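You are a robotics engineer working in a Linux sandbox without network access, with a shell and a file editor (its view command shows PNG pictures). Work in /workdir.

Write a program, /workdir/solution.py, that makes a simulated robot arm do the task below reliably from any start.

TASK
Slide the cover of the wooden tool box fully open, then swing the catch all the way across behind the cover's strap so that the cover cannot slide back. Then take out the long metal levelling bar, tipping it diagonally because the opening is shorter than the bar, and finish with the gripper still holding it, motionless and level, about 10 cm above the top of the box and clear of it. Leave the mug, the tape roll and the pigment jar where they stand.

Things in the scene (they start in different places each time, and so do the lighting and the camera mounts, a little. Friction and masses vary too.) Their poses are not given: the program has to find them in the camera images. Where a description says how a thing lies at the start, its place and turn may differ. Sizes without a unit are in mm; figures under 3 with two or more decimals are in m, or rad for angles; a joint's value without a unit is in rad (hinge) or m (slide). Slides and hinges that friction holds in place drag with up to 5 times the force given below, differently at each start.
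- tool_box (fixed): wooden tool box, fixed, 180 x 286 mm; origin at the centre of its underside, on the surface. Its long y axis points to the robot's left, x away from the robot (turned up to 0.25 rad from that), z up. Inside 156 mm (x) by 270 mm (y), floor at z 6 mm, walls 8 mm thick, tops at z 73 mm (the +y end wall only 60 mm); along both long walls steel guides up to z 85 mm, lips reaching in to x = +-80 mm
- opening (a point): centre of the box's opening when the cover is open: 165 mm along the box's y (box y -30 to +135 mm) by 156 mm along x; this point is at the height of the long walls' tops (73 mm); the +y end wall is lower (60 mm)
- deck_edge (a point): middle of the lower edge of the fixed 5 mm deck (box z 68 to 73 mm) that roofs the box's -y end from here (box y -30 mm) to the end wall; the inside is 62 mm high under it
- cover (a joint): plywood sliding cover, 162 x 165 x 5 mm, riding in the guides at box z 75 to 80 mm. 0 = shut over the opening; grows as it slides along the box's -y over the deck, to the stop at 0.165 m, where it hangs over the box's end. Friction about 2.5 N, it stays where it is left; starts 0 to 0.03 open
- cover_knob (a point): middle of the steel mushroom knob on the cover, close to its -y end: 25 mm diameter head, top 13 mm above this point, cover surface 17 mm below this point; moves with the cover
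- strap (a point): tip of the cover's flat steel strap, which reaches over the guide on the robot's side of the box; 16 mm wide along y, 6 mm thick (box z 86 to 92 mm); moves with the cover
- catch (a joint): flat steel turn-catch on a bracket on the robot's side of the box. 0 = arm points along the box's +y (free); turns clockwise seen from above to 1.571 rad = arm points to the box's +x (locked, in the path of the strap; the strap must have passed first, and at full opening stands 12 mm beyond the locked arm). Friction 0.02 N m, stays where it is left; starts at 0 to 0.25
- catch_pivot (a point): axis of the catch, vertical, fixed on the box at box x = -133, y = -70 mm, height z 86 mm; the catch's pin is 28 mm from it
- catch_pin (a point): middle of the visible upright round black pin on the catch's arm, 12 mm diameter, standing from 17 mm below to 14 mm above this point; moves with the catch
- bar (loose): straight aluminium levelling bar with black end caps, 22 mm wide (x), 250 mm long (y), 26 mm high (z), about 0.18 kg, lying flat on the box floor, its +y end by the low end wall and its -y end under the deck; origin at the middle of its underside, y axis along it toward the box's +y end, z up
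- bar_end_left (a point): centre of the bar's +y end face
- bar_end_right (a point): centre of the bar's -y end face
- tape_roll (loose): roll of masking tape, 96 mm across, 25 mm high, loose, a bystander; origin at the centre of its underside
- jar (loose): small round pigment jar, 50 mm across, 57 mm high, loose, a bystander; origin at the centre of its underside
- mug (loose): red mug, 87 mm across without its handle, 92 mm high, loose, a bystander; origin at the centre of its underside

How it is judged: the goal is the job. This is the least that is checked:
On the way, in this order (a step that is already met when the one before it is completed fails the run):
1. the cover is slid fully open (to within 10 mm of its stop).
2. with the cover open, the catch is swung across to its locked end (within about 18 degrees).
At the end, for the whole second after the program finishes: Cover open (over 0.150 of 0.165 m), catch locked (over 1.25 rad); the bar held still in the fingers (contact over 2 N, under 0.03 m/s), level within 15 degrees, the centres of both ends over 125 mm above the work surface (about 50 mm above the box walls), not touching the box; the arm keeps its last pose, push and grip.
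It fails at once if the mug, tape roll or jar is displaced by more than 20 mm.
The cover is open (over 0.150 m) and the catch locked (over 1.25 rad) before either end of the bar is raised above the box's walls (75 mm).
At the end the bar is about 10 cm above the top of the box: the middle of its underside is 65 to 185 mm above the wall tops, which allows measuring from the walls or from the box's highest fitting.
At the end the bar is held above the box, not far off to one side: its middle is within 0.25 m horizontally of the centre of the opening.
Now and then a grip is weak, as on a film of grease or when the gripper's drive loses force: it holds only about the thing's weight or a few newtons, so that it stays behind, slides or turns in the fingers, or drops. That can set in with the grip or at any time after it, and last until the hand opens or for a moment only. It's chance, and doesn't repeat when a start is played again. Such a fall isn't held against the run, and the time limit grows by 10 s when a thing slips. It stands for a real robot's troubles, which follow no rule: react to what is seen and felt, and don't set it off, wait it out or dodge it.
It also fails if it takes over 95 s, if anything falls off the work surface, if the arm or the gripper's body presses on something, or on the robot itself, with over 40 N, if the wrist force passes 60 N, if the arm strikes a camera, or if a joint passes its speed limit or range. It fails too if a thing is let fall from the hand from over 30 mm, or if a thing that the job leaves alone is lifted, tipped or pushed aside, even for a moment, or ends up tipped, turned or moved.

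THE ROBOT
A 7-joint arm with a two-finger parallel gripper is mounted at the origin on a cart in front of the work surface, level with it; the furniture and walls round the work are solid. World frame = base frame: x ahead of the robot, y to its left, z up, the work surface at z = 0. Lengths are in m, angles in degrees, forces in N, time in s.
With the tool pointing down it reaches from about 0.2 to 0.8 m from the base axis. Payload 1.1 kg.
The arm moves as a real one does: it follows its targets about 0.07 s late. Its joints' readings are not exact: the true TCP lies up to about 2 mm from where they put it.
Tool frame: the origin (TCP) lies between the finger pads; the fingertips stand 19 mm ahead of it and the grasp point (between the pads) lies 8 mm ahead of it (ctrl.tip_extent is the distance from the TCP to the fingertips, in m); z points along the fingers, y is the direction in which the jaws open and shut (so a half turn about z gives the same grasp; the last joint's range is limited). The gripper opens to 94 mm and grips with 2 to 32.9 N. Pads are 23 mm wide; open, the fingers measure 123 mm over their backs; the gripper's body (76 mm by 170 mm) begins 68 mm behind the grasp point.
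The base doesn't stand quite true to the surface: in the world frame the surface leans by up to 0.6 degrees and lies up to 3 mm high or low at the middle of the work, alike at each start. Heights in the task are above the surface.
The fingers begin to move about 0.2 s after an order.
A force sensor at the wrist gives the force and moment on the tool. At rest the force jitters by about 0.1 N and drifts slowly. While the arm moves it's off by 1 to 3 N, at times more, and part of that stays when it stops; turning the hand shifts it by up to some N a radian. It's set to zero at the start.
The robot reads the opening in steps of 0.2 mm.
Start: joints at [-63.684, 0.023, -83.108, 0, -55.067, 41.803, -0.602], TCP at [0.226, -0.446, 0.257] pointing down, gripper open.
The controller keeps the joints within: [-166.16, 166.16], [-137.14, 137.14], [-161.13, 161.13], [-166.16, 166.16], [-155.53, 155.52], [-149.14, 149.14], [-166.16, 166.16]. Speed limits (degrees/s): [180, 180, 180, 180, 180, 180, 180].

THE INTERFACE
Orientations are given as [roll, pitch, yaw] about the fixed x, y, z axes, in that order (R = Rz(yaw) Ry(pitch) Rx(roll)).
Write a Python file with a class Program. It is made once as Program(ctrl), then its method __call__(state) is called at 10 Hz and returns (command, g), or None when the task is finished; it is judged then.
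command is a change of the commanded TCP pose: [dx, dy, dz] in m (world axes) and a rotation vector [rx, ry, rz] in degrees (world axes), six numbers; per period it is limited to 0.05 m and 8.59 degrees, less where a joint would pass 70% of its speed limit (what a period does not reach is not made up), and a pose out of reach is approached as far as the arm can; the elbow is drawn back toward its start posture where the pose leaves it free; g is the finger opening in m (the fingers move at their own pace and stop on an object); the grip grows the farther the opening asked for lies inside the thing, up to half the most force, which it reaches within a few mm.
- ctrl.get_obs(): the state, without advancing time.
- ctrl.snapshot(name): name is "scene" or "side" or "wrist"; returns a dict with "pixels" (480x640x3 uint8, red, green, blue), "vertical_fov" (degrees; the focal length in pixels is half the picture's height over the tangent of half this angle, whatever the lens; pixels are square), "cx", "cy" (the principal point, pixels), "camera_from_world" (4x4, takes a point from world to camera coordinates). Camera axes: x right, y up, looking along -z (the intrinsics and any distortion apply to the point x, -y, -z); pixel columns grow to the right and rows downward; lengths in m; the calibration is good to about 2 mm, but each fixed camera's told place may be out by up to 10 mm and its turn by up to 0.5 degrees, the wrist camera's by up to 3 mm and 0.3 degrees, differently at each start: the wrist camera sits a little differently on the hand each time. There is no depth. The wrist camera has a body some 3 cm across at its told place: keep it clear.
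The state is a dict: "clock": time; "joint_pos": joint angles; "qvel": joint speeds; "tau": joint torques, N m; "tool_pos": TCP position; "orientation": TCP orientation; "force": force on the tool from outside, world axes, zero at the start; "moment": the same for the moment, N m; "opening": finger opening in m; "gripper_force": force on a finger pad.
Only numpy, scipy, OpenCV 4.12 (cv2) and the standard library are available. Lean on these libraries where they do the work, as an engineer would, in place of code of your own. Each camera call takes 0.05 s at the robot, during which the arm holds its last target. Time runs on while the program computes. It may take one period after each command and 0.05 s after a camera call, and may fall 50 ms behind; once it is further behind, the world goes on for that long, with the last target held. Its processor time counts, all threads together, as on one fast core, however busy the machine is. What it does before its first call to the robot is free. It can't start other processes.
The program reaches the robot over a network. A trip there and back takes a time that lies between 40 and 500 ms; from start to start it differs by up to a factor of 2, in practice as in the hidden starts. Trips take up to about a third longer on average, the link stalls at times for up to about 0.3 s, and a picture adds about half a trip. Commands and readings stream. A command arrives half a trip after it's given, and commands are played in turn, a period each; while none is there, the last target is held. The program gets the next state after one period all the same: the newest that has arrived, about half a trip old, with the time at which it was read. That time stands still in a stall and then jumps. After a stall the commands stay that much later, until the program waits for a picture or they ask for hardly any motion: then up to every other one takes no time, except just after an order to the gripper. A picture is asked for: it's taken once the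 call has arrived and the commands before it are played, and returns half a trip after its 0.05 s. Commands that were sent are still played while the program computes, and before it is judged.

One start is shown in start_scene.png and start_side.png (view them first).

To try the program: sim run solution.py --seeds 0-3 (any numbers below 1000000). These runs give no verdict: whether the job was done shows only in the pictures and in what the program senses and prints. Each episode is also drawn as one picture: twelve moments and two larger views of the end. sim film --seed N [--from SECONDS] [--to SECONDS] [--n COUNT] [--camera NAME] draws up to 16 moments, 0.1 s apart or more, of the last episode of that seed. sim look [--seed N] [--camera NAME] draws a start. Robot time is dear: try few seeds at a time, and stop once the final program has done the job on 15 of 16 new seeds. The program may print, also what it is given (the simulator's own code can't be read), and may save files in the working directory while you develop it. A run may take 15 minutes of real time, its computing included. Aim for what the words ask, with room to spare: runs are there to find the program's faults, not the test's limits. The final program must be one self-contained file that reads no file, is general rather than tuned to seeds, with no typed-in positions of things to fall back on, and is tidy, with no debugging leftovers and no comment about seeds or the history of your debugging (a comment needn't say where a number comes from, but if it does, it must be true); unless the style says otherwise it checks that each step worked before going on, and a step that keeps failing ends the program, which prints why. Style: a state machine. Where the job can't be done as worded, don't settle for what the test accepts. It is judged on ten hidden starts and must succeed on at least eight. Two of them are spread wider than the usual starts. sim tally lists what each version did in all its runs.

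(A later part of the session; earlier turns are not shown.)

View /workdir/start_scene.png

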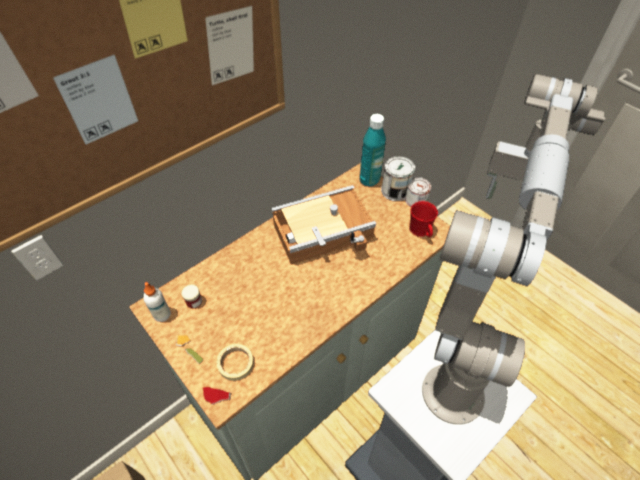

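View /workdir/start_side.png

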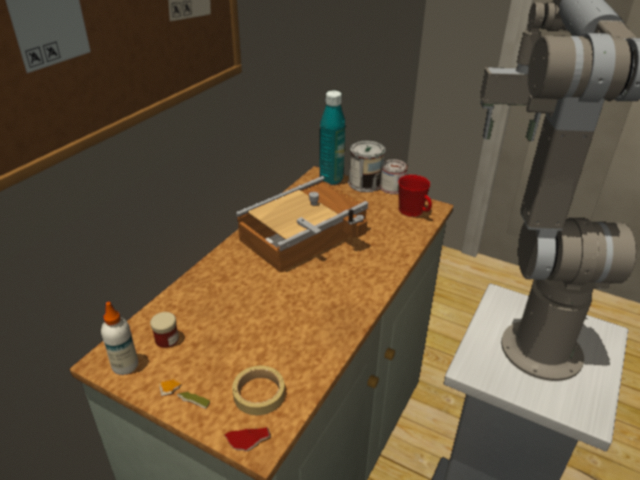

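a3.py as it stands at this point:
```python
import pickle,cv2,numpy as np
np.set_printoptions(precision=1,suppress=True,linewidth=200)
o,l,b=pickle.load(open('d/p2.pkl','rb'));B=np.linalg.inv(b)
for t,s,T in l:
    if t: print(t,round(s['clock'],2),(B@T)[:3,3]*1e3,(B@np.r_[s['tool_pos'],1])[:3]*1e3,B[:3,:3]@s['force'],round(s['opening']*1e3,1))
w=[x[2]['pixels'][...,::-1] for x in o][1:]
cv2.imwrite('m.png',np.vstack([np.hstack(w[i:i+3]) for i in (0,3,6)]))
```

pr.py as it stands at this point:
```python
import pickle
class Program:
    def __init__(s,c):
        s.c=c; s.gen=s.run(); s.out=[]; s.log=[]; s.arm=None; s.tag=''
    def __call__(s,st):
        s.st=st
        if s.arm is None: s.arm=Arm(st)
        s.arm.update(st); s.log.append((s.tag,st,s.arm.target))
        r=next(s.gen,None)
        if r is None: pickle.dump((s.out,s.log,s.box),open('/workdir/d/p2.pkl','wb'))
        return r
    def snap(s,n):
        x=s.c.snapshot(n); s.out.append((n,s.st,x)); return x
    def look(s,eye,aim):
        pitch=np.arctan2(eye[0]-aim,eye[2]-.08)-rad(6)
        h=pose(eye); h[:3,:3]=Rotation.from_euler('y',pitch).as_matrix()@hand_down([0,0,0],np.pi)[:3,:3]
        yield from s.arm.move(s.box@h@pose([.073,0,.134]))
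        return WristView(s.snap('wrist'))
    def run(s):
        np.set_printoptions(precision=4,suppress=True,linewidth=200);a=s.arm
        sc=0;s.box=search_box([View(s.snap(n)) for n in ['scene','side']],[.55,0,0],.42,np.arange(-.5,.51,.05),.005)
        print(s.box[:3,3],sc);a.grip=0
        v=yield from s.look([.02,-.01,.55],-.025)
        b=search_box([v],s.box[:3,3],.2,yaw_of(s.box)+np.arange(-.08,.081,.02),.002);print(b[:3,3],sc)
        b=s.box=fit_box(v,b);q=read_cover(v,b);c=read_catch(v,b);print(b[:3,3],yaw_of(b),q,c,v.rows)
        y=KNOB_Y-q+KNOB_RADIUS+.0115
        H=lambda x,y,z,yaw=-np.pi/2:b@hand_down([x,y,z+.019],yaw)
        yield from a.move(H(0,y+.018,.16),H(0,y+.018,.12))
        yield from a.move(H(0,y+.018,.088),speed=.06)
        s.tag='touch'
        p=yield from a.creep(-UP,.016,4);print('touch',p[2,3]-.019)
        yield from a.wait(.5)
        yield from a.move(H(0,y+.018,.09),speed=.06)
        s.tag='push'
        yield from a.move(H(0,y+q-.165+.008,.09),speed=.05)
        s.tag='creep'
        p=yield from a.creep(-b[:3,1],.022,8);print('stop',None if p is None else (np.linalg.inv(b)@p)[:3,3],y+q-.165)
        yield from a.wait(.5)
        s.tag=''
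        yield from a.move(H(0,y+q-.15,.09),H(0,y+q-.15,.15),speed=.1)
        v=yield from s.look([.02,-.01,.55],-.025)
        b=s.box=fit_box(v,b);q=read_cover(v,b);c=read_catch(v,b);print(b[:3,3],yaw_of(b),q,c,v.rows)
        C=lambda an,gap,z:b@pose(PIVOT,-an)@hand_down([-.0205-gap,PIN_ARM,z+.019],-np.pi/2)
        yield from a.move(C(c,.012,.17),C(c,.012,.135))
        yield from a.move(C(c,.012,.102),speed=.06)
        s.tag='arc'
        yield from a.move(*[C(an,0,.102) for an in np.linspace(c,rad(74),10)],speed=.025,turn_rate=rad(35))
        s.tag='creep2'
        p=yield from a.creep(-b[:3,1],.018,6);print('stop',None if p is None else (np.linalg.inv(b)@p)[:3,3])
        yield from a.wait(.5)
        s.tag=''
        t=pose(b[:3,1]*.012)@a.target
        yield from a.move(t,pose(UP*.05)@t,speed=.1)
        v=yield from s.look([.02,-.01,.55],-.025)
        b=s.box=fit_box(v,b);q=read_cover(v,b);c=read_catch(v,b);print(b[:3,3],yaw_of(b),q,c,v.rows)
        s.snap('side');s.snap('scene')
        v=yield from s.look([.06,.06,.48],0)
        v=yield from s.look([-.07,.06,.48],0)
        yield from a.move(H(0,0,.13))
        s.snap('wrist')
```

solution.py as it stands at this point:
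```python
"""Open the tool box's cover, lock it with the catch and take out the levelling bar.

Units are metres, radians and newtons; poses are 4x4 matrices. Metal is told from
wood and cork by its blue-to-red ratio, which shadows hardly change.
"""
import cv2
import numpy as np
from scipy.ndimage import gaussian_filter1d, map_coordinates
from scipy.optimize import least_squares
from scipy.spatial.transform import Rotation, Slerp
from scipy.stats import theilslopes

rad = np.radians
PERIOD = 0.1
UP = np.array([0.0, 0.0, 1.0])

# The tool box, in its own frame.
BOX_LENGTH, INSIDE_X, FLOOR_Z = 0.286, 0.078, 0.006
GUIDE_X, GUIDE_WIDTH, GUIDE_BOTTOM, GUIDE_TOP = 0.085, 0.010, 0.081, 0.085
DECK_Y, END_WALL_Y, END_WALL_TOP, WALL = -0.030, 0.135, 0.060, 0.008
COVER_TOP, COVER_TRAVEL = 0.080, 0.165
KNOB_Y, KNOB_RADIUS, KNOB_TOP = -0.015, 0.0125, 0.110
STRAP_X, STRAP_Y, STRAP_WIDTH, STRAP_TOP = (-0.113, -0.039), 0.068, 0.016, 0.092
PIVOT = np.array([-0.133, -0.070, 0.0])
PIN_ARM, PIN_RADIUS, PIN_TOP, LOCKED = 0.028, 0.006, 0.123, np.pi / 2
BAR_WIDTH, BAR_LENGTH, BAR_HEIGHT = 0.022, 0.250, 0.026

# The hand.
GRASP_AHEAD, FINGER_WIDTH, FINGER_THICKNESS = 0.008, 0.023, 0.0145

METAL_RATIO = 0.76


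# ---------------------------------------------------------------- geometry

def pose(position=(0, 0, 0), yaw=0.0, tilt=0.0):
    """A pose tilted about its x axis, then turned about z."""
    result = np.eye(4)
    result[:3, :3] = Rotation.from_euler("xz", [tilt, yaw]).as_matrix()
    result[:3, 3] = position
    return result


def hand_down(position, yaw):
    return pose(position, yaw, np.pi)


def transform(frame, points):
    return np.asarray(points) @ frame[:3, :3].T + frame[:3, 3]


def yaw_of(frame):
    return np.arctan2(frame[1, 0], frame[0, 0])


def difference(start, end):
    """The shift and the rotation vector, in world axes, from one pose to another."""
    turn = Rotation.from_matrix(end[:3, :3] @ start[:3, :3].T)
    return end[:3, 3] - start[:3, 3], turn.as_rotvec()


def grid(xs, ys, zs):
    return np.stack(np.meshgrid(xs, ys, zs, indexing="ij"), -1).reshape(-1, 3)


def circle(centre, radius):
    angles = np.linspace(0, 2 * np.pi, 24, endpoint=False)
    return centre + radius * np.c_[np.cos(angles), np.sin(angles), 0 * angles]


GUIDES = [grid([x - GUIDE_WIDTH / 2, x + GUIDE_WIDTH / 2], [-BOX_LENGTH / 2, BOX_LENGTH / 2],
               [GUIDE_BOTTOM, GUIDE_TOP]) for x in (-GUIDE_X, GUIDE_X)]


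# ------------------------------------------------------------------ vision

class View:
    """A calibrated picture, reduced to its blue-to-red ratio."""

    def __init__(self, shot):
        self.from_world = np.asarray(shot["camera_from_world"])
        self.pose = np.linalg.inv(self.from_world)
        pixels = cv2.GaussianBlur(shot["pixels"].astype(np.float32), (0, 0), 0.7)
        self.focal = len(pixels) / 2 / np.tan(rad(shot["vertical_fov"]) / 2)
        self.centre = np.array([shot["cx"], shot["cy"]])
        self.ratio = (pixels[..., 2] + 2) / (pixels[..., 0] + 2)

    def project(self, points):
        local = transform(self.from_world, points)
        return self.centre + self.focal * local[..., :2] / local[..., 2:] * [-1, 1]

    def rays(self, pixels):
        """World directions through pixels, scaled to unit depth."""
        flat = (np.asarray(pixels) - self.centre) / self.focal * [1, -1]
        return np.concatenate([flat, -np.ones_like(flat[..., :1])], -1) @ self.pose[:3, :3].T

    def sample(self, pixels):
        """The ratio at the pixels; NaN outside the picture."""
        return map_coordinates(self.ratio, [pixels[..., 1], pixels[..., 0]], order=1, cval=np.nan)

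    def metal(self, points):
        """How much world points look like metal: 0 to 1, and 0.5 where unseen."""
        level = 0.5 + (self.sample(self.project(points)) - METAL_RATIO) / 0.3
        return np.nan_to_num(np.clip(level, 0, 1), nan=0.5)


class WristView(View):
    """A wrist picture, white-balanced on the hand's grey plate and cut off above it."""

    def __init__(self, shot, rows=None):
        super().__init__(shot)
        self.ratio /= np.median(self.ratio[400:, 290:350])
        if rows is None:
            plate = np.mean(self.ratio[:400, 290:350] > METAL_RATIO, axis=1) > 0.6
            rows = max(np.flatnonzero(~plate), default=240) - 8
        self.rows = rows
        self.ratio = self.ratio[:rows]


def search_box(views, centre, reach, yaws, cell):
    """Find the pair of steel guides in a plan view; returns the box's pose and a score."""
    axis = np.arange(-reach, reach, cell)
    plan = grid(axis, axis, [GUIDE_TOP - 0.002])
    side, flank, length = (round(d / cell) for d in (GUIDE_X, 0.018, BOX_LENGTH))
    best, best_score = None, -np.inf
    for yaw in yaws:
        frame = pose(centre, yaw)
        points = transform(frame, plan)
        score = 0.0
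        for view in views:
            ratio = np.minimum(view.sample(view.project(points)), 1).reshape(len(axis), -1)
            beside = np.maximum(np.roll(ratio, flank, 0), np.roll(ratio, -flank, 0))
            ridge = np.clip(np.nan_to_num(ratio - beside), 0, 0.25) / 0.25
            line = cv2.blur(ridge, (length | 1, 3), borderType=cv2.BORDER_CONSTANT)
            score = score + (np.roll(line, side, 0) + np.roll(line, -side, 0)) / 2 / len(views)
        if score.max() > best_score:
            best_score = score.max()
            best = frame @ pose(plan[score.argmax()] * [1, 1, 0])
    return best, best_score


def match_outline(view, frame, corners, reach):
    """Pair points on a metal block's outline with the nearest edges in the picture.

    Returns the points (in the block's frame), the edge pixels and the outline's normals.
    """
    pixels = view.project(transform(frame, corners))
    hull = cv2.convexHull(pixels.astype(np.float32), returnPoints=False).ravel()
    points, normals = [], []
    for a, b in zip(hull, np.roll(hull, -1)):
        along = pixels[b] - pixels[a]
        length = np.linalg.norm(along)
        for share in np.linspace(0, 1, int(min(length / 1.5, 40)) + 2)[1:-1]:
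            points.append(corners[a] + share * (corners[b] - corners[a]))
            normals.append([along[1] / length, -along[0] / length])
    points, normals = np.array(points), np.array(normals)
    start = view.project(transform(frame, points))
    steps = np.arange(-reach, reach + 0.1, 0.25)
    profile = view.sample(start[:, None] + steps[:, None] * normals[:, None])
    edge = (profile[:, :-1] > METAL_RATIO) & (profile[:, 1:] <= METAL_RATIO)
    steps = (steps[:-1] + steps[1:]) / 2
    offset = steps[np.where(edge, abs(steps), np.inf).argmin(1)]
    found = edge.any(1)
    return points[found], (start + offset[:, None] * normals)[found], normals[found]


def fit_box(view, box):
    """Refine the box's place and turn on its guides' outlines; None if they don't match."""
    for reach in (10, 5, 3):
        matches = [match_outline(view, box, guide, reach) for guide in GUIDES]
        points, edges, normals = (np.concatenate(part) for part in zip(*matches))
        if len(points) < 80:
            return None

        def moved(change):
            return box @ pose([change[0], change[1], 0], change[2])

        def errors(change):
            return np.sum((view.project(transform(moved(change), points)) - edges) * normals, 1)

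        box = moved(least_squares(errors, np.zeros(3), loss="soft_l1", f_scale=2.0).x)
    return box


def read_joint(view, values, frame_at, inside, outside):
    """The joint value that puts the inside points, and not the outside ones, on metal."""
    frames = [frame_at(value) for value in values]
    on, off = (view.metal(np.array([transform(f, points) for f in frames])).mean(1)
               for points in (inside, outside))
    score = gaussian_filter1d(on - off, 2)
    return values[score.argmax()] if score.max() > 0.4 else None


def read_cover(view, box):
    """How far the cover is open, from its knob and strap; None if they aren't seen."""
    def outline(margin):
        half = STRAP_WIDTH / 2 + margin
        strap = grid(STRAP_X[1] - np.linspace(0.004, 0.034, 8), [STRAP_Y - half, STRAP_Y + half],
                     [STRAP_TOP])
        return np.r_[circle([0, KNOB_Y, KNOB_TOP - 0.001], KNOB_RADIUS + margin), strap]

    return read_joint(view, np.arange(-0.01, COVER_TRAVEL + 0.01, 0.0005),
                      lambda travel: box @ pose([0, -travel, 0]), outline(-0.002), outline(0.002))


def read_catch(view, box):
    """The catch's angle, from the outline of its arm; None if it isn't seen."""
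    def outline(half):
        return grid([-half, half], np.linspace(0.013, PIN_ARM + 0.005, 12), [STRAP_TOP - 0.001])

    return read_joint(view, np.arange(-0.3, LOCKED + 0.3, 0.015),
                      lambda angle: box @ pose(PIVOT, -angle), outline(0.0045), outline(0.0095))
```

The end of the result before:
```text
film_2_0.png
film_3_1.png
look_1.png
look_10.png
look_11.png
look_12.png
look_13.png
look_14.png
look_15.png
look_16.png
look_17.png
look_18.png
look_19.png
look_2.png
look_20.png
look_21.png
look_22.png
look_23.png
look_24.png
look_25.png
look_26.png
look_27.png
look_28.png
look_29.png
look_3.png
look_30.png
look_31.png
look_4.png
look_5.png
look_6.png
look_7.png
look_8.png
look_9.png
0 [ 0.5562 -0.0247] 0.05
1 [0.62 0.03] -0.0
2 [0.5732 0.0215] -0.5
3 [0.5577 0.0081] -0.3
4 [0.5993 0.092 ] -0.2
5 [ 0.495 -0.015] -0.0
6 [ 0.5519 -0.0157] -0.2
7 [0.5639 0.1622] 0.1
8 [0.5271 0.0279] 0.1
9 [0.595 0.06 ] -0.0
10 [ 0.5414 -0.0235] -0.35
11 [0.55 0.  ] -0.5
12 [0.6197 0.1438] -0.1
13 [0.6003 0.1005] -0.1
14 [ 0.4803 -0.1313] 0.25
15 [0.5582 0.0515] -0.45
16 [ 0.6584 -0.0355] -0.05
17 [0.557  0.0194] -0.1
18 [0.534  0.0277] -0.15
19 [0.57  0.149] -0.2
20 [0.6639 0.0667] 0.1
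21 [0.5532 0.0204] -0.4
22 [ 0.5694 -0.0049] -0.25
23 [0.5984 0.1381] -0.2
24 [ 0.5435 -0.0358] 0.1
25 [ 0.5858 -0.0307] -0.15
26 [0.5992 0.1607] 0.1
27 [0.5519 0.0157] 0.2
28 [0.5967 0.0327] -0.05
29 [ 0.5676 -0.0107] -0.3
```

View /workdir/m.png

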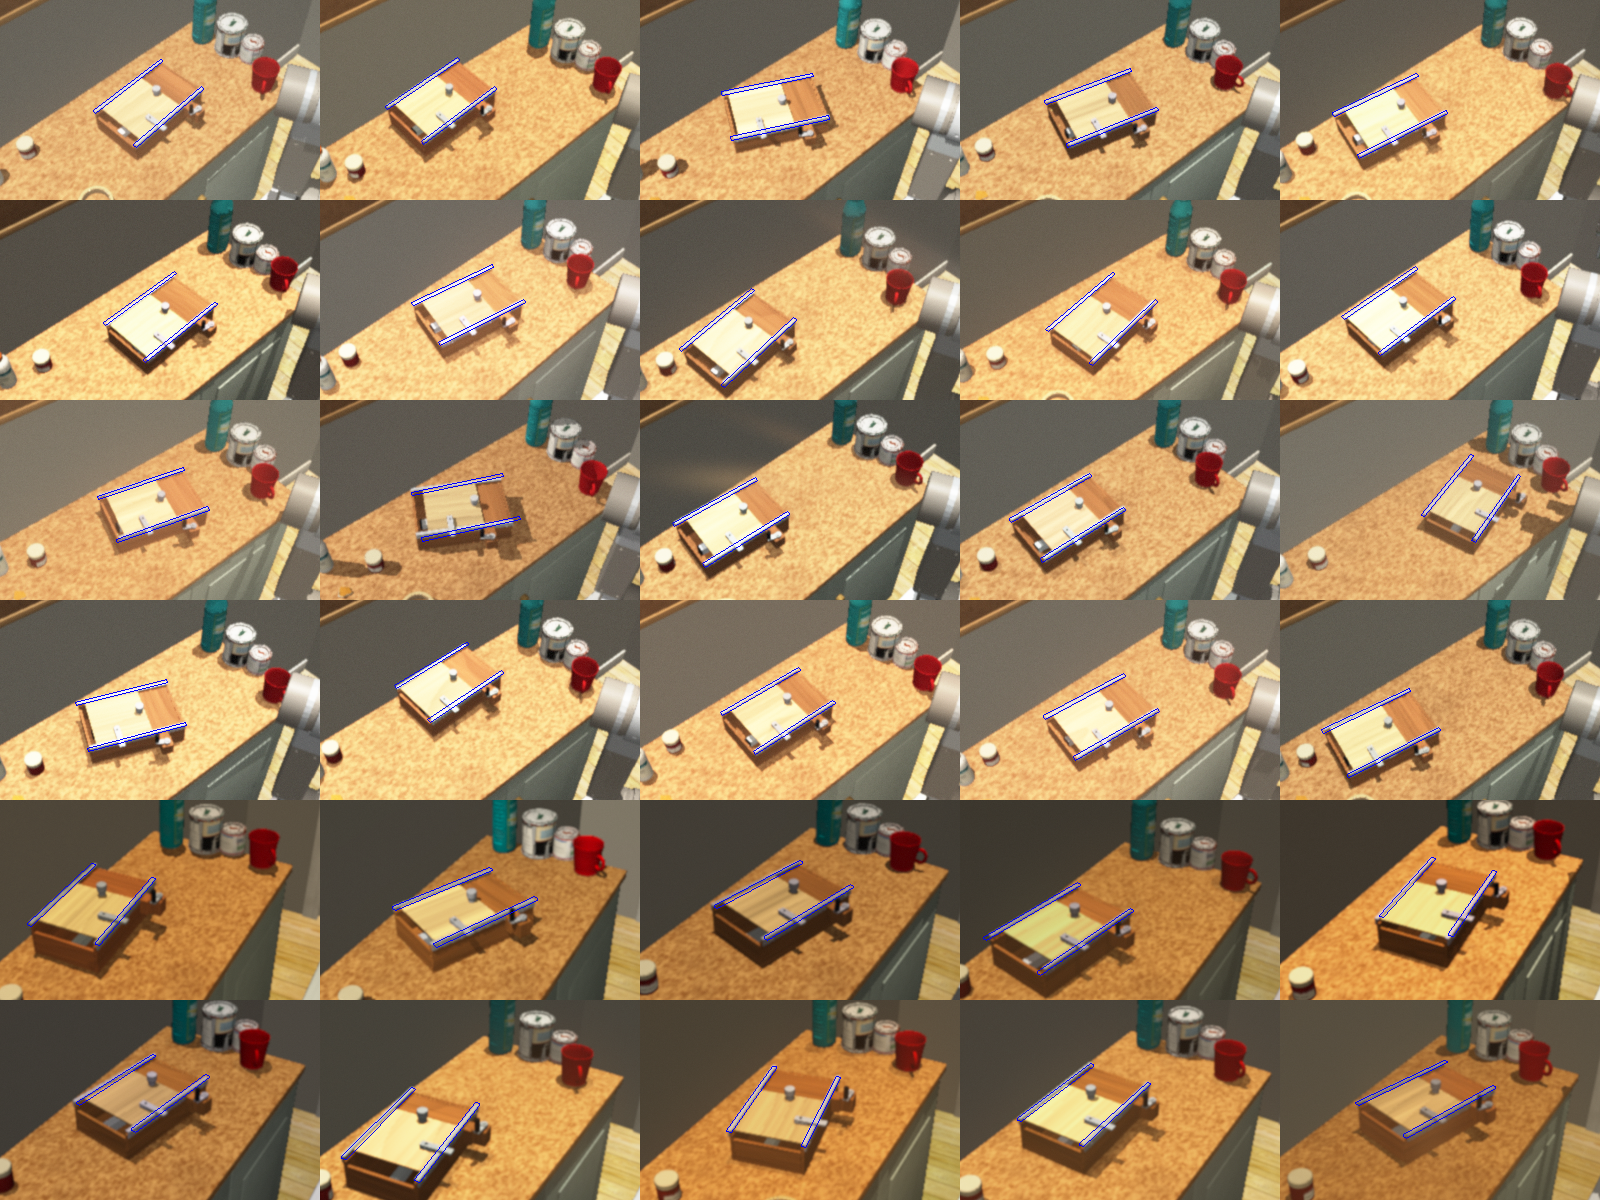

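```bash
cd /workdir; python3 - <<'E'
s=open('vis.py').read()
s=s.replace("def search_box(views,","def search_box(view,").replace('''np.mean([box_evidence(np.minimum(view.sample(view.project(points)), 1), cell)
                         for view in views], axis=0)''','box_evidence(np.minimum(view.sample(view.project(points)), 1), cell)')
open('vis.py','w').write(s)
p=open('pr.py').read()
p=p.replace("[View(s.snap(n)) for n in ['scene','side']]","[View(s.snap(n)) for n in ['scene','side']][1]").replace('search_box([v]','search_box(v').replace('-.5,.51','-.8,.81')
open('pr.py','w').write(p)
E
cat vis.py mot.py pr.py > p2.py; sim run p2.py --seeds 1;python3 a3.py
```

View /workdir/m.png

```text
seed 1: ran (48.8 s)
  peaks (forces smoothed over 0.04 s; joint_speed as a share of its limit): {'wrist_N': 18.36, 'joint_speed': 0.47}
  printed:
    [0.6569 0.0654 0.    ] 0
    [0.6608 0.0676 0.    ] 0
    [0.6617 0.0674 0.    ] 0.05619686442766383 0.01600000000000002 0.04500000000000032 258
    touch 0.08156955530588691
    stop None -0.156
    [0.6616 0.0675 0.    ] 0.05612716894044699 0.16450000000000015 0.030000000000000304 258
    stop [-0.1117 -0.0547  0.1215]
    [0.6616 0.0675 0.    ] 0.0561730807051896 0.16450000000000015 1.5750000000000017 258
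seed 1 drawn, picture: /workdir/pics/film_4_1.png
1 run
touch 7.88 [  0.1  10.9 106.2] [  0.1  10.5 107.6] [-0.1  1.7  0.2] 0.4
touch 7.97 [  0.1  10.9 105.4] [  0.3  10.5 107.6] [-0.   1.5  0.3] 0.4
touch 8.06 [  0.1  10.9 104.6] [  0.4  10.5 107.6] [-0.4  1.9  0.4] 0.4
touch 8.18 [  0.1  10.9 103.8] [  0.8  10.5 107.4] [-0.1  1.6  0.3] 0.4
touch 8.29 [  0.1  10.9 103. ] [  1.1  10.5 106.4] [-0.7  1.8  0.6] 0.4
touch 8.37 [  0.1  10.9 102.2] [  1.2  10.5 105.9] [-0.7  1.5  0.5] 0.4
touch 8.47 [  0.1  10.9 101.4] [  1.4  10.5 105.2] [-0.4  1.6  0. ] 0.4
touch 8.57 [  0.1  10.9 100.6] [  0.9  10.8 103.9] [-0.4  1.7  0. ] 0.4
touch 8.68 [ 0.1 10.9 99.8] [  0.8  10.8 103. ] [-0.8  1.6 -0. ] 0.4
touch 8.78 [ 0.1 10.9 99. ] [  0.6  10.8 102.1] [-0.4  1.8 -0. ] 0.4
touch 8.88 [ 0.1 10.9 98.2] [  0.4  10.8 101.3] [-0.8  1.6  0.3] 0.4
touch 8.98 [ 0.1 10.9 97.4] [  0.3  10.9 100.6] [-1.2  1.9  2.9] 0.4
touch 9.08 [ 0.1 10.9 96.6] [  0.3  10.8 100.6] [-1.9  1.7  4. ] 0.4
touch 9.17 [ 0.1 10.9 96. ] [  0.3  10.8 100.6] [-2.9  1.5  5.4] 0.4
touch 9.28 [ 0.1 10.9 96. ] [  0.3  10.8 100.5] [-4.   1.7 11.2] 0.4
touch 9.38 [ 0.1 10.9 96. ] [  0.4  10.8 100.5] [-5.3  1.6 12. ] 0.4
touch 9.48 [ 0.1 10.9 96. ] [  0.3  10.8 100.5] [-5.   1.7 13. ] 0.4
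touch 9.57 [ 0.1 10.9 96. ] [  0.3  10.8 100.5] [-5.   1.5 13.4] 0.4
touch 9.68 [ 0.1 10.9 96. ] [  0.3  10.8 100.4] [-5.   1.6 13.8] 0.4
touch 9.78 [ 0.1 10.9 96.9] [  0.3  10.8 100.4] [-4.9  1.5 14.2] 0.4
touch 9.87 [ 0.1 10.9 99.2] [  0.3  10.8 100.5] [-5.   1.5 14.5] 0.4
touch 9.98 [  0.1  10.9 102.5] [  0.3  10.8 100.5] [-4.6  1.7 14.7] 0.4
touch 10.08 [  0.1  10.9 105.7] [  0.3  10.8 100.5] [-3.3  1.6 14.6] 0.4
touch 10.18 [  0.1  10.9 108.1] [  0.3  10.8 100.5] [-1.7  1.8 14.4] 0.4
touch 10.27 [  0.1  10.9 109. ] [  0.3  10.8 100.5] [-0.1  1.7 11.6] 0.4
touch 10.38 [  0.1  10.9 109. ] [ -0.3  10.8 100.6] [2.3 1.6 2.5] 0.4
touch 10.45 [  0.1  10.9 109. ] [ -3.   10.7 100.6] [-0.3  1.8  1.2] 0.4
touch 10.58 [  0.1  10.9 109. ] [ -3.1  10.7 102.4] [-0.1  2.1 -0.1] 0.4
touch 10.68 [  0.1  10.9 109. ] [ -2.   10.7 104. ] [-0.6  1.2  0.1] 0.4
touch 10.78 [  0.1  10.9 109. ] [ -1.2  10.8 106.1] [-0.7  2.1  0. ] 0.4
touch 10.88 [  0.1  10.9 109. ] [ -0.4  10.8 108. ] [-0.3  1.8  0.3] 0.4
push 10.98 [  0.1  10.6 109. ] [ -0.   10.8 109. ] [-0.2  1.7  0.1] 0.4
push 11.08 [  0.1   9.6 109. ] [  0.1  10.8 109.4] [-0.5  1.9  0.2] 0.4
push 11.17 [  0.1   8.  109. ] [  0.2  10.8 109.6] [-0.1  1.7 -0.2] 0.4
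push 11.28 [  0.1   5.8 109. ] [  0.3  10.8 109.7] [-0.2  1.7 -0.2] 0.4
push 11.38 [  0.1   3.  109. ] [ -0.   10.8 109.8] [-0.   1.8 -0.1] 0.4
push 11.49 [  0.1  -0.4 109. ] [ -0.1  10.8 110. ] [-0.1  1.5 -0.2] 0.4
push 11.57 [  0.1  -4.3 109. ] [ -0.   10.2 110.2] [-0.4  1.9 -0.1] 0.4
push 11.68 [  0.1  -8.7 109. ] [  0.2   6.4 110.4] [-0.8  1.1 -0.5] 0.4
push 11.79 [  0.1 -13.7 109. ] [  0.4   0.6 110.7] [-0.2  2.  -0.1] 0.4
push 11.88 [  0.1 -19.  109. ] [  0.6  -3.7 111. ] [-1.1  1.6  0.5] 0.4
push 11.97 [  0.1 -24.8 109. ] [  1.   -9.  111.2] [-0.1  0.4  0.4] 0.4
push 12.08 [  0.1 -30.9 109. ] [  1.1 -12.5 111.3] [-0.3 11.6 -1.8] 0.4
push 12.18 [  0.1 -37.4 109. ] [  1.  -16.9 111.3] [-0.9 12.1 -1. ] 0.4
push 12.28 [  0.1 -44.  109. ] [  1.  -22.1 111.3] [-0.9 12.3 -1.5] 0.4
push 12.38 [  0.1 -50.9 109. ] [  1.  -28.2 111.3] [-1.1 11.3 -1.5] 0.4
push 12.48 [  0.1 -57.9 109. ] [  1.  -35.2 111.3] [-1.2 12.3 -1. ] 0.4
push 12.58 [  0.1 -65.  109. ] [  1.  -41.9 111.3] [ 0.8 12.5 -1.8] 0.4
push 12.68 [  0.1 -72.2 109. ] [  1.  -48.2 111.3] [ 1.1 12.4 -1. ] 0.4
push 12.75 [  0.1 -79.3 109. ] [  0.9 -53.5 111.3] [ 1.1 11.1 -1.9] 0.4
push 12.88 [  0.1 -86.3 109. ] [  0.9 -62.9 111.3] [ 4.7 11.7 -4. ] 0.4
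push 12.98 [  0.1 -93.2 109. ] [  0.8 -70.  111.3] [ 7.  10.8 -4.7] 0.4
push 13.08 [  0.1 -99.8 109. ] [  0.8 -77.  111.3] [ 7.4 12.8 -7.1] 0.4
push 13.17 [   0.1 -106.3  109. ] [  0.6 -82.8 111.6] [ 6.2 12.4 -8.2] 0.4
push 13.28 [   0.1 -112.4  109. ] [  0.4 -90.8 111.9] [ 6.  12.7 -9.1] 0.4
push 13.38 [   0.1 -118.2  109. ] [  0.4 -97.4 111.9] [ 5.5 12.2 -9.4] 0.4
push 13.48 [   0.1 -123.5  109. ] [   0.3 -103.8  111.9] [ 5.5 11.5 -9. ] 0.4
push 13.56 [   0.1 -128.5  109. ] [   0.3 -108.3  111.9] [ 6.5 11.5 -8.7] 0.4
push 13.67 [   0.1 -132.9  109. ] [   0.3 -114.6  111.9] [ 7.  11.8 -9.3] 0.4
push 13.78 [   0.1 -136.8  109. ] [   0.3 -120.4  111.9] [ 6.7 11.5 -9.3] 0.4
push 13.89 [   0.1 -140.2  109. ] [   0.3 -126.   111.8] [ 6.3 11.2 -9.5] 0.4
push 13.96 [   0.1 -143.   109. ] [   0.3 -128.9  111.9] [ 6.  12.4 -8.9] 0.4
push 14.07 [   0.1 -145.2  109. ] [   0.3 -133.5  111.9] [ 6.5 11.8 -9. ] 0.4
push 14.18 [   0.1 -146.8  109. ] [   0.3 -136.9  111.8] [ 6.9 11.8 -8.1] 0.4
push 14.28 [   0.1 -147.8  109. ] [   0.3 -139.9  111.9] [ 6.1 11.7 -8.7] 0.4
push 14.37 [   0.1 -148.1  109. ] [   0.3 -141.6  111.8] [ 6.  11.6 -8.9] 0.4
push 14.48 [   0.1 -148.1  109. ] [   0.3 -143.5  111.8] [ 5.9 11.9 -9.5] 0.4
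push 14.58 [   0.1 -148.1  109. ] [   0.3 -144.3  111.8] [ 6.1 11.9 -9.3] 0.4
push 14.67 [   0.1 -148.1  109. ] [   0.3 -144.6  111.8] [ 6.4 11.7 -9.2] 0.4
push 14.78 [   0.1 -148.1  109. ] [   0.3 -144.6  111.8] [ 6.4 11.7 -9.1] 0.4
push 14.88 [   0.1 -148.1  109. ] [   0.3 -144.6  111.8] [ 6.4 11.8 -9.2] 0.4
push 14.96 [   0.1 -148.1  109. ] [   0.3 -144.6  111.8] [ 6.4 11.8 -9.3] 0.4
push 15.08 [   0.1 -148.1  109. ] [   0.3 -144.6  111.8] [ 6.3 11.7 -9.1] 0.4
push 15.18 [   0.1 -148.1  109. ] [   0.3 -144.6  111.8] [ 6.4 11.8 -9.1] 0.4
creep 15.28 [   0.1 -148.9  109. ] [   0.3 -144.6  111.8] [ 6.3 11.6 -9.3] 0.4
creep 15.38 [   0.1 -149.7  109. ] [   0.3 -144.6  111.8] [ 6.3 11.7 -9.2] 0.4
creep 15.47 [   0.1 -150.5  109. ] [   0.3 -144.6  111.8] [ 6.4 11.7 -9.2] 0.4
creep 15.53 [   0.1 -151.3  109. ] [   0.3 -144.6  111.8] [ 6.3 12.2 -9.3] 0.4
creep 15.67 [   0.1 -152.1  109. ] [   0.2 -145.6  112. ] [ 5.8 11.8 -9.4] 0.4
creep 15.78 [   0.1 -152.9  109. ] [   0.2 -146.7  112. ] [ 5.7 11.8 -9. ] 0.4
creep 15.88 [   0.1 -153.7  109. ] [   0.2 -147.4  112. ] [ 5.6 11.6 -8.7] 0.4
creep 15.97 [   0.1 -154.5  109. ] [   0.2 -148.2  112. ] [ 5.8 11.5 -8.6] 0.4
creep 16.07 [   0.1 -155.3  109. ] [   0.2 -148.9  112. ] [ 5.6 11.4 -8.8] 0.4
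creep 16.18 [   0.1 -156.1  109. ] [   0.2 -149.9  112. ] [ 5.3 11.8 -8.3] 0.4
creep 16.28 [   0.1 -156.9  109. ] [   0.2 -150.7  112. ] [ 5.6 11.7 -8.5] 0.4
creep 16.38 [   0.1 -157.7  109. ] [   0.2 -151.5  112. ] [ 5.8 11.5 -8.3] 0.4
creep 16.48 [   0.1 -158.5  109. ] [   0.2 -152.2  112. ] [ 5.5 11.5 -8.6] 0.4
creep 16.58 [   0.1 -159.3  109. ] [   0.2 -153.1  112. ] [ 5.7 11.6 -8.5] 0.4
creep 16.68 [   0.1 -160.1  109. ] [   0.2 -153.9  112. ] [ 5.7 11.7 -8. ] 0.4
creep 16.78 [   0.1 -160.9  109. ] [   0.2 -154.7  112. ] [ 5.6 11.6 -8.3] 0.4
creep 16.88 [   0.1 -161.7  109. ] [   0.2 -155.5  112. ] [ 5.8 11.6 -8.2] 0.4
creep 16.98 [   0.1 -162.5  109. ] [   0.2 -156.3  112. ] [ 5.5 11.5 -8. ] 0.4
creep 17.08 [   0.1 -163.3  109. ] [   0.2 -157.   112. ] [ 5.7 11.4 -8.4] 0.4
creep 17.18 [   0.1 -164.1  109. ] [   0.2 -157.8  112. ] [ 6.  12.  -8.3] 0.4
creep 17.28 [   0.1 -164.9  109. ] [   0.1 -158.6  112. ] [ 6.  11.6 -8.2] 0.4
creep 17.38 [   0.1 -165.7  109. ] [   0.2 -158.9  112. ] [ 5.9 13.1 -8.4] 0.4
creep 17.48 [   0.1 -166.3  109. ] [   0.2 -158.9  112. ] [ 5.9 14.5 -7.8] 0.4
creep 17.57 [   0.1 -166.4  109. ] [   0.1 -158.9  111.9] [ 5.7 15.6 -7.6] 0.4
creep 17.68 [   0.1 -166.4  109. ] [   0.1 -159.   112. ] [ 5.4 16.9 -7.5] 0.4
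creep 17.77 [   0.1 -166.5  109. ] [   0.1 -159.   112. ] [ 5.5 17.4 -7.2] 0.4
creep 17.88 [   0.1 -166.5  109. ] [   0.2 -159.   112. ] [ 5.4 17.2 -7.3] 0.4
creep 17.98 [   0.1 -166.5  109. ] [   0.1 -159.   112. ] [ 5.5 17.3 -7.2] 0.4
creep 18.08 [   0.1 -166.5  109. ] [   0.2 -159.   112. ] [ 5.6 17.3 -7.3] 0.4
creep 18.18 [   0.1 -166.5  109. ] [   0.1 -159.   112. ] [ 5.5 17.4 -7.2] 0.4
creep 18.27 [   0.1 -166.5  109. ] [   0.1 -159.   112. ] [ 5.6 17.3 -7.3] 0.4
creep 18.38 [   0.1 -166.5  109. ] [   0.1 -159.   111.9] [ 5.5 17.3 -7.2] 0.4
creep 18.48 [   0.1 -166.5  109. ] [   0.1 -159.   112. ] [ 5.5 17.3 -7.3] 0.4
creep 18.58 [   0.1 -166.5  109. ] [   0.1 -159.   112. ] [ 5.6 17.3 -7.2] 0.4
creep 18.68 [   0.1 -166.5  109. ] [   0.1 -159.   112. ] [ 5.6 17.4 -7.2] 0.4
creep 18.77 [   0.1 -166.5  109. ] [   0.2 -159.   112. ] [ 5.6 17.5 -7.2] 0.4
creep 18.87 [   0.1 -166.5  109. ] [   0.1 -159.   112. ] [ 5.6 17.2 -7.2] 0.4
creep 18.98 [   0.1 -166.5  109. ] [   0.1 -159.   112. ] [ 5.5 17.3 -7.4] 0.4
creep 19.07 [   0.1 -166.5  109. ] [   0.2 -159.   112. ] [ 5.6 17.2 -7.2] 0.4
creep 19.15 [   0.1 -166.5  109. ] [   0.2 -159.   112. ] [ 5.5 17.3 -7.3] 0.4
creep 19.27 [   0.1 -166.5  109. ] [   0.2 -159.   112. ] [ 5.5 17.3 -7.3] 0.4
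creep 19.38 [   0.1 -166.5  109. ] [   0.1 -159.   112. ] [ 5.5 17.2 -7.3] 0.4
creep 19.48 [   0.1 -166.5  109. ] [   0.1 -159.   111.9] [ 5.6 17.1 -7.3] 0.4
creep 19.58 [   0.1 -166.5  109. ] [   0.1 -159.   112. ] [ 5.6 17.3 -7.2] 0.4
creep 19.68 [   0.1 -166.5  109. ] [   0.1 -159.   112. ] [ 5.5 17.3 -7.2] 0.4
creep 19.76 [   0.1 -166.5  109. ] [   0.1 -159.   111.9] [ 5.5 17.3 -7.3] 0.4
creep 19.88 [   0.1 -166.5  109. ] [   0.1 -159.   112. ] [ 5.6 17.3 -7.2] 0.4
creep 19.98 [   0.1 -166.5  109. ] [   0.1 -159.   112. ] [ 5.5 17.4 -7.2] 0.4
creep 20.08 [   0.1 -166.5  109. ] [   0.2 -159.   112. ] [ 5.5 17.3 -7.2] 0.4
creep 20.18 [   0.1 -166.5  109. ] [   0.1 -159.   112. ] [ 5.5 17.2 -7.3] 0.4
creep 20.29 [   0.1 -166.5  109. ] [   0.2 -159.   112. ] [ 5.5 17.4 -7.3] 0.4
creep 20.38 [   0.1 -166.5  109. ] [   0.1 -159.   111.9] [ 5.7 17.3 -7.1] 0.4
creep 20.48 [   0.1 -166.5  109. ] [   0.1 -159.   111.9] [ 5.5 17.3 -7.3] 0.4
creep 20.58 [   0.1 -166.5  109. ] [   0.2 -159.   112. ] [ 5.4 17.3 -7.2] 0.4
creep 20.67 [   0.1 -166.5  109. ] [   0.1 -159.   112. ] [ 5.6 17.3 -7.4] 0.4
creep 20.77 [   0.1 -166.5  109. ] [   0.1 -159.   112. ] [ 5.5 17.3 -7.2] 0.4
creep 20.88 [   0.1 -166.5  109. ] [   0.1 -159.   112. ] [ 5.5 17.2 -7.3] 0.4
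creep 20.98 [   0.1 -166.5  109. ] [   0.1 -159.   112. ] [ 5.5 17.3 -7.2] 0.4
creep 21.07 [   0.1 -166.5  109. ] [   0.2 -159.   112. ] [ 5.5 17.3 -7.3] 0.4
creep 21.18 [   0.1 -166.5  109. ] [   0.1 -159.   112. ] [ 5.6 17.4 -7.3] 0.4
creep 21.29 [   0.1 -166.5  109. ] [   0.1 -159.   112. ] [ 5.6 17.2 -7.2] 0.4
creep 21.38 [   0.1 -166.5  109. ] [   0.1 -159.   112. ] [ 5.5 17.2 -7.3] 0.4
creep 21.48 [   0.1 -166.5  109. ] [   0.1 -159.   112. ] [ 5.5 17.3 -7.3] 0.4
creep 21.57 [   0.1 -166.5  109. ] [   0.2 -159.   112. ] [ 5.4 17.3 -7.3] 0.4
creep 21.68 [   0.1 -166.5  109. ] [   0.1 -159.   112. ] [ 5.6 17.3 -7.1] 0.4
creep 21.78 [   0.1 -166.5  109. ] [   0.1 -159.   112. ] [ 5.5 17.3 -7.3] 0.4
creep 21.88 [   0.1 -166.5  109. ] [   0.1 -159.   111.9] [ 5.6 17.3 -7.2] 0.4
creep 21.98 [   0.1 -166.5  109. ] [   0.1 -159.   112. ] [ 5.5 17.3 -7.2] 0.4
creep 22.05 [   0.1 -166.5  109. ] [   0.1 -159.   111.9] [ 5.6 17.1 -7.3] 0.4
creep 22.18 [   0.1 -166.5  109. ] [   0.1 -159.   112. ] [ 5.5 17.2 -7.3] 0.4
creep 22.27 [   0.1 -166.5  109. ] [   0.1 -159.   111.9] [ 5.6 17.1 -7.1] 0.4
creep 22.38 [   0.1 -166.5  109. ] [   0.1 -159.   112. ] [ 5.5 17.1 -7.2] 0.4
creep 22.48 [   0.1 -166.5  109. ] [   0.1 -159.   111.9] [ 5.6 17.3 -7.2] 0.4
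creep 22.57 [   0.1 -166.5  109. ] [   0.2 -159.   112. ] [ 5.5 17.3 -7.3] 0.4
creep 22.69 [   0.1 -166.5  109. ] [   0.1 -159.   112. ] [ 5.6 17.2 -7.2] 0.4
arc 31.06 [-164.4  -41.1  121. ] [-164.5  -41.5  121.6] [-0.3  1.5  0.1] 0.4
arc 31.17 [-163.9  -41.1  121. ] [-164.4  -41.5  121.7] [-0.3  1.6  0.1] 0.4
arc 31.28 [-163.   -41.1  121. ] [-164.4  -41.5  121.7] [-0.3  1.5  0.1] 0.4
arc 31.38 [-161.7  -41.2  121. ] [-164.4  -41.5  121.5] [-0.2  1.5  0.5] 0.4
arc 31.48 [-160.1  -41.2  121. ] [-164.7  -41.5  120.4] [-0.4  1.8  0.3] 0.4
arc 31.58 [-158.1  -41.3  121. ] [-165.1  -41.5  118.9] [-0.5  1.5 -0.3] 0.4
arc 31.68 [-155.9  -41.3  121. ] [-163.8  -41.5  118.8] [-0.8  1.5 -0.5] 0.4
arc 31.77 [-153.4  -41.4  121. ] [-161.   -41.6  120. ] [-0.6  1.3  0. ] 0.4
arc 31.88 [-151.2  -40.6  121. ] [-158.1  -41.7  120.9] [-0.7  1.5  0.2] 0.4
arc 31.97 [-149.   -39.3  121. ] [-155.9  -41.8  121.3] [-0.7  2.3 -0.2] 0.4
arc 32.07 [-146.6  -38.2  121. ] [-153.3  -41.9  121.5] [-0.3  1.7 -0.7] 0.4
arc 32.18 [-144.1  -37.2  121. ] [-151.2  -41.7  121.5] [-2.9  4.   1.4] 0.4
arc 32.27 [-141.3  -36.4  121. ] [-150.1  -41.   121.4] [-3.4  4.6  1.5] 0.4
arc 32.39 [-138.5  -35.8  121. ] [-147.8  -40.9  121.1] [-2.1  5.7 -0.3] 0.4
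arc 32.47 [-135.6  -35.5  121. ] [-145.8  -40.9  121. ] [-2.7  5.6  0.3] 0.4
arc 32.58 [-132.7  -35.4  121. ] [-142.3  -40.3  121. ] [-1.8  5.4 -0.7] 0.4
arc 32.68 [-129.9  -35.5  121. ] [-139.3  -39.7  120.9] [-1.8  5.5  0. ] 0.4
arc 32.78 [-127.1  -35.9  121. ] [-136.2  -39.3  121. ] [-1.3  6.3  0.4] 0.4
arc 32.88 [-124.5  -36.4  121. ] [-133.3  -39.3  121. ] [-0.9  5.9  0.8] 0.4
arc 32.98 [-122.1  -37.2  121. ] [-130.   -39.3  121. ] [-1.1  5.7  0.2] 0.4
arc 33.08 [-119.9  -37.9  121. ] [-127.6  -39.5  121. ] [-1.4  3.8 -0.7] 0.4
arc 33.17 [-118.   -38.8  121. ] [-125.2  -39.6  120.9] [-1.2  4.  -0.4] 0.4
arc 33.28 [-116.3  -39.6  121. ] [-123.   -39.7  120.9] [-0.4  1.8  0.5] 0.4
arc 33.38 [-114.9  -40.5  121. ] [-121.2  -39.8  120.8] [-2.4  1.6 -0.6] 0.4
arc 33.48 [-113.8  -41.2  121. ] [-119.4  -39.8  120.8] [-1.7  2.4 -0.6] 0.4
arc 33.58 [-112.9  -41.8  121. ] [-117.5  -39.9  120.8] [-2.4  2.6  0.2] 0.4
arc 33.68 [-112.2  -42.3  121. ] [-116.1  -39.9  120.8] [-1.2  2.9  0.5] 0.4
arc 33.77 [-111.8  -42.5  121. ] [-115.1  -39.9  120.9] [-0.6  2.1 -0.6] 0.4
arc 33.88 [-111.7  -42.6  121. ] [-113.9  -40.   120.9] [-1.6  1.9 -0.1] 0.4
arc 33.98 [-111.7  -42.6  121. ] [-112.9  -40.6  121. ] [-0.7  2.  -1.6] 0.4
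arc 34.08 [-111.7  -42.6  121. ] [-112.2  -41.1  121.1] [-0.7  2.6 -1.8] 0.4
arc 34.18 [-111.7  -42.6  121. ] [-111.8  -41.4  121.4] [-0.6  2.8 -1.7] 0.4
creep2 34.28 [-111.7  -43.4  121. ] [-111.5  -41.9  121.6] [-0.1  3.1 -1.9] 0.4
creep2 34.38 [-111.7  -44.2  121. ] [-111.4  -42.2  121.7] [ 0.3  3.2 -1.9] 0.4
creep2 34.49 [-111.7  -45.   121. ] [-111.3  -42.5  121.8] [ 0.4  3.5 -1.8] 0.4
creep2 34.58 [-111.7  -45.8  121. ] [-111.1  -43.2  122. ] [ 1.3  4.1 -1. ] 0.4
creep2 34.68 [-111.7  -46.6  121. ] [-110.9  -44.1  122.2] [ 1.8  4.1 -0.8] 0.4
creep2 34.76 [-111.7  -47.4  121. ] [-110.8  -44.8  122.3] [ 1.6  3.7 -0.7] 0.4
creep2 34.88 [-111.7  -48.2  121. ] [-110.7  -46.2  122.4] [ 2.4  3.8 -0.3] 0.4
creep2 34.97 [-111.7  -49.   121. ] [-110.8  -47.2  122.5] [1.9 3.8 0.4] 0.4
creep2 35.09 [-111.7  -49.8  121. ] [-110.8  -48.2  122.4] [1.9 3.9 0.4] 0.4
creep2 35.17 [-111.7  -50.6  121. ] [-110.6  -48.9  122.4] [2.  3.8 0.2] 0.4
creep2 35.28 [-111.7  -51.4  121. ] [-110.6  -49.7  122.4] [1.7 3.9 0.2] 0.4
creep2 35.39 [-111.7  -52.2  121. ] [-110.7  -50.6  122.4] [1.8 4.1 0. ] 0.4
creep2 35.48 [-111.7  -53.   121. ] [-110.8  -51.2  122.4] [1.6 3.7 0.9] 0.4
creep2 35.58 [-111.7  -53.8  121. ] [-111.3  -52.   122.1] [1.  3.6 1.5] 0.4
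creep2 35.67 [-111.7  -54.6  121. ] [-111.7  -52.8  121.7] [1.4 3.6 1.5] 0.4
creep2 35.77 [-111.7  -55.4  121. ] [-111.7  -53.6  121.5] [1.2 3.7 1.6] 0.4
creep2 35.88 [-111.7  -56.2  121. ] [-111.7  -54.4  121.5] [1.3 4.  1.1] 0.4
creep2 35.97 [-111.7  -57.   121. ] [-111.7  -54.6  121.5] [1.4 7.7 0. ] 0.4
creep2 36.05 [-111.7  -57.8  121. ] [-111.7  -54.8  121.5] [1.4 9.8 0.1] 0.4
creep2 36.18 [-111.7  -57.8  121. ] [-111.7  -55.   121.5] [ 1.4 13.3  0.4] 0.4
creep2 36.28 [-111.7  -57.8  121. ] [-111.7  -55.   121.5] [ 1.4 14.3  0.2] 0.4
creep2 36.35 [-111.7  -57.8  121. ] [-111.7  -55.   121.5] [ 1.4 14.8  0.5] 0.4
creep2 36.48 [-111.7  -57.8  121. ] [-111.7  -55.   121.5] [ 1.4 14.9  0.3] 0.4
creep2 36.57 [-111.7  -57.8  121. ] [-111.7  -55.   121.6] [ 1.5 14.9  0.4] 0.4
```

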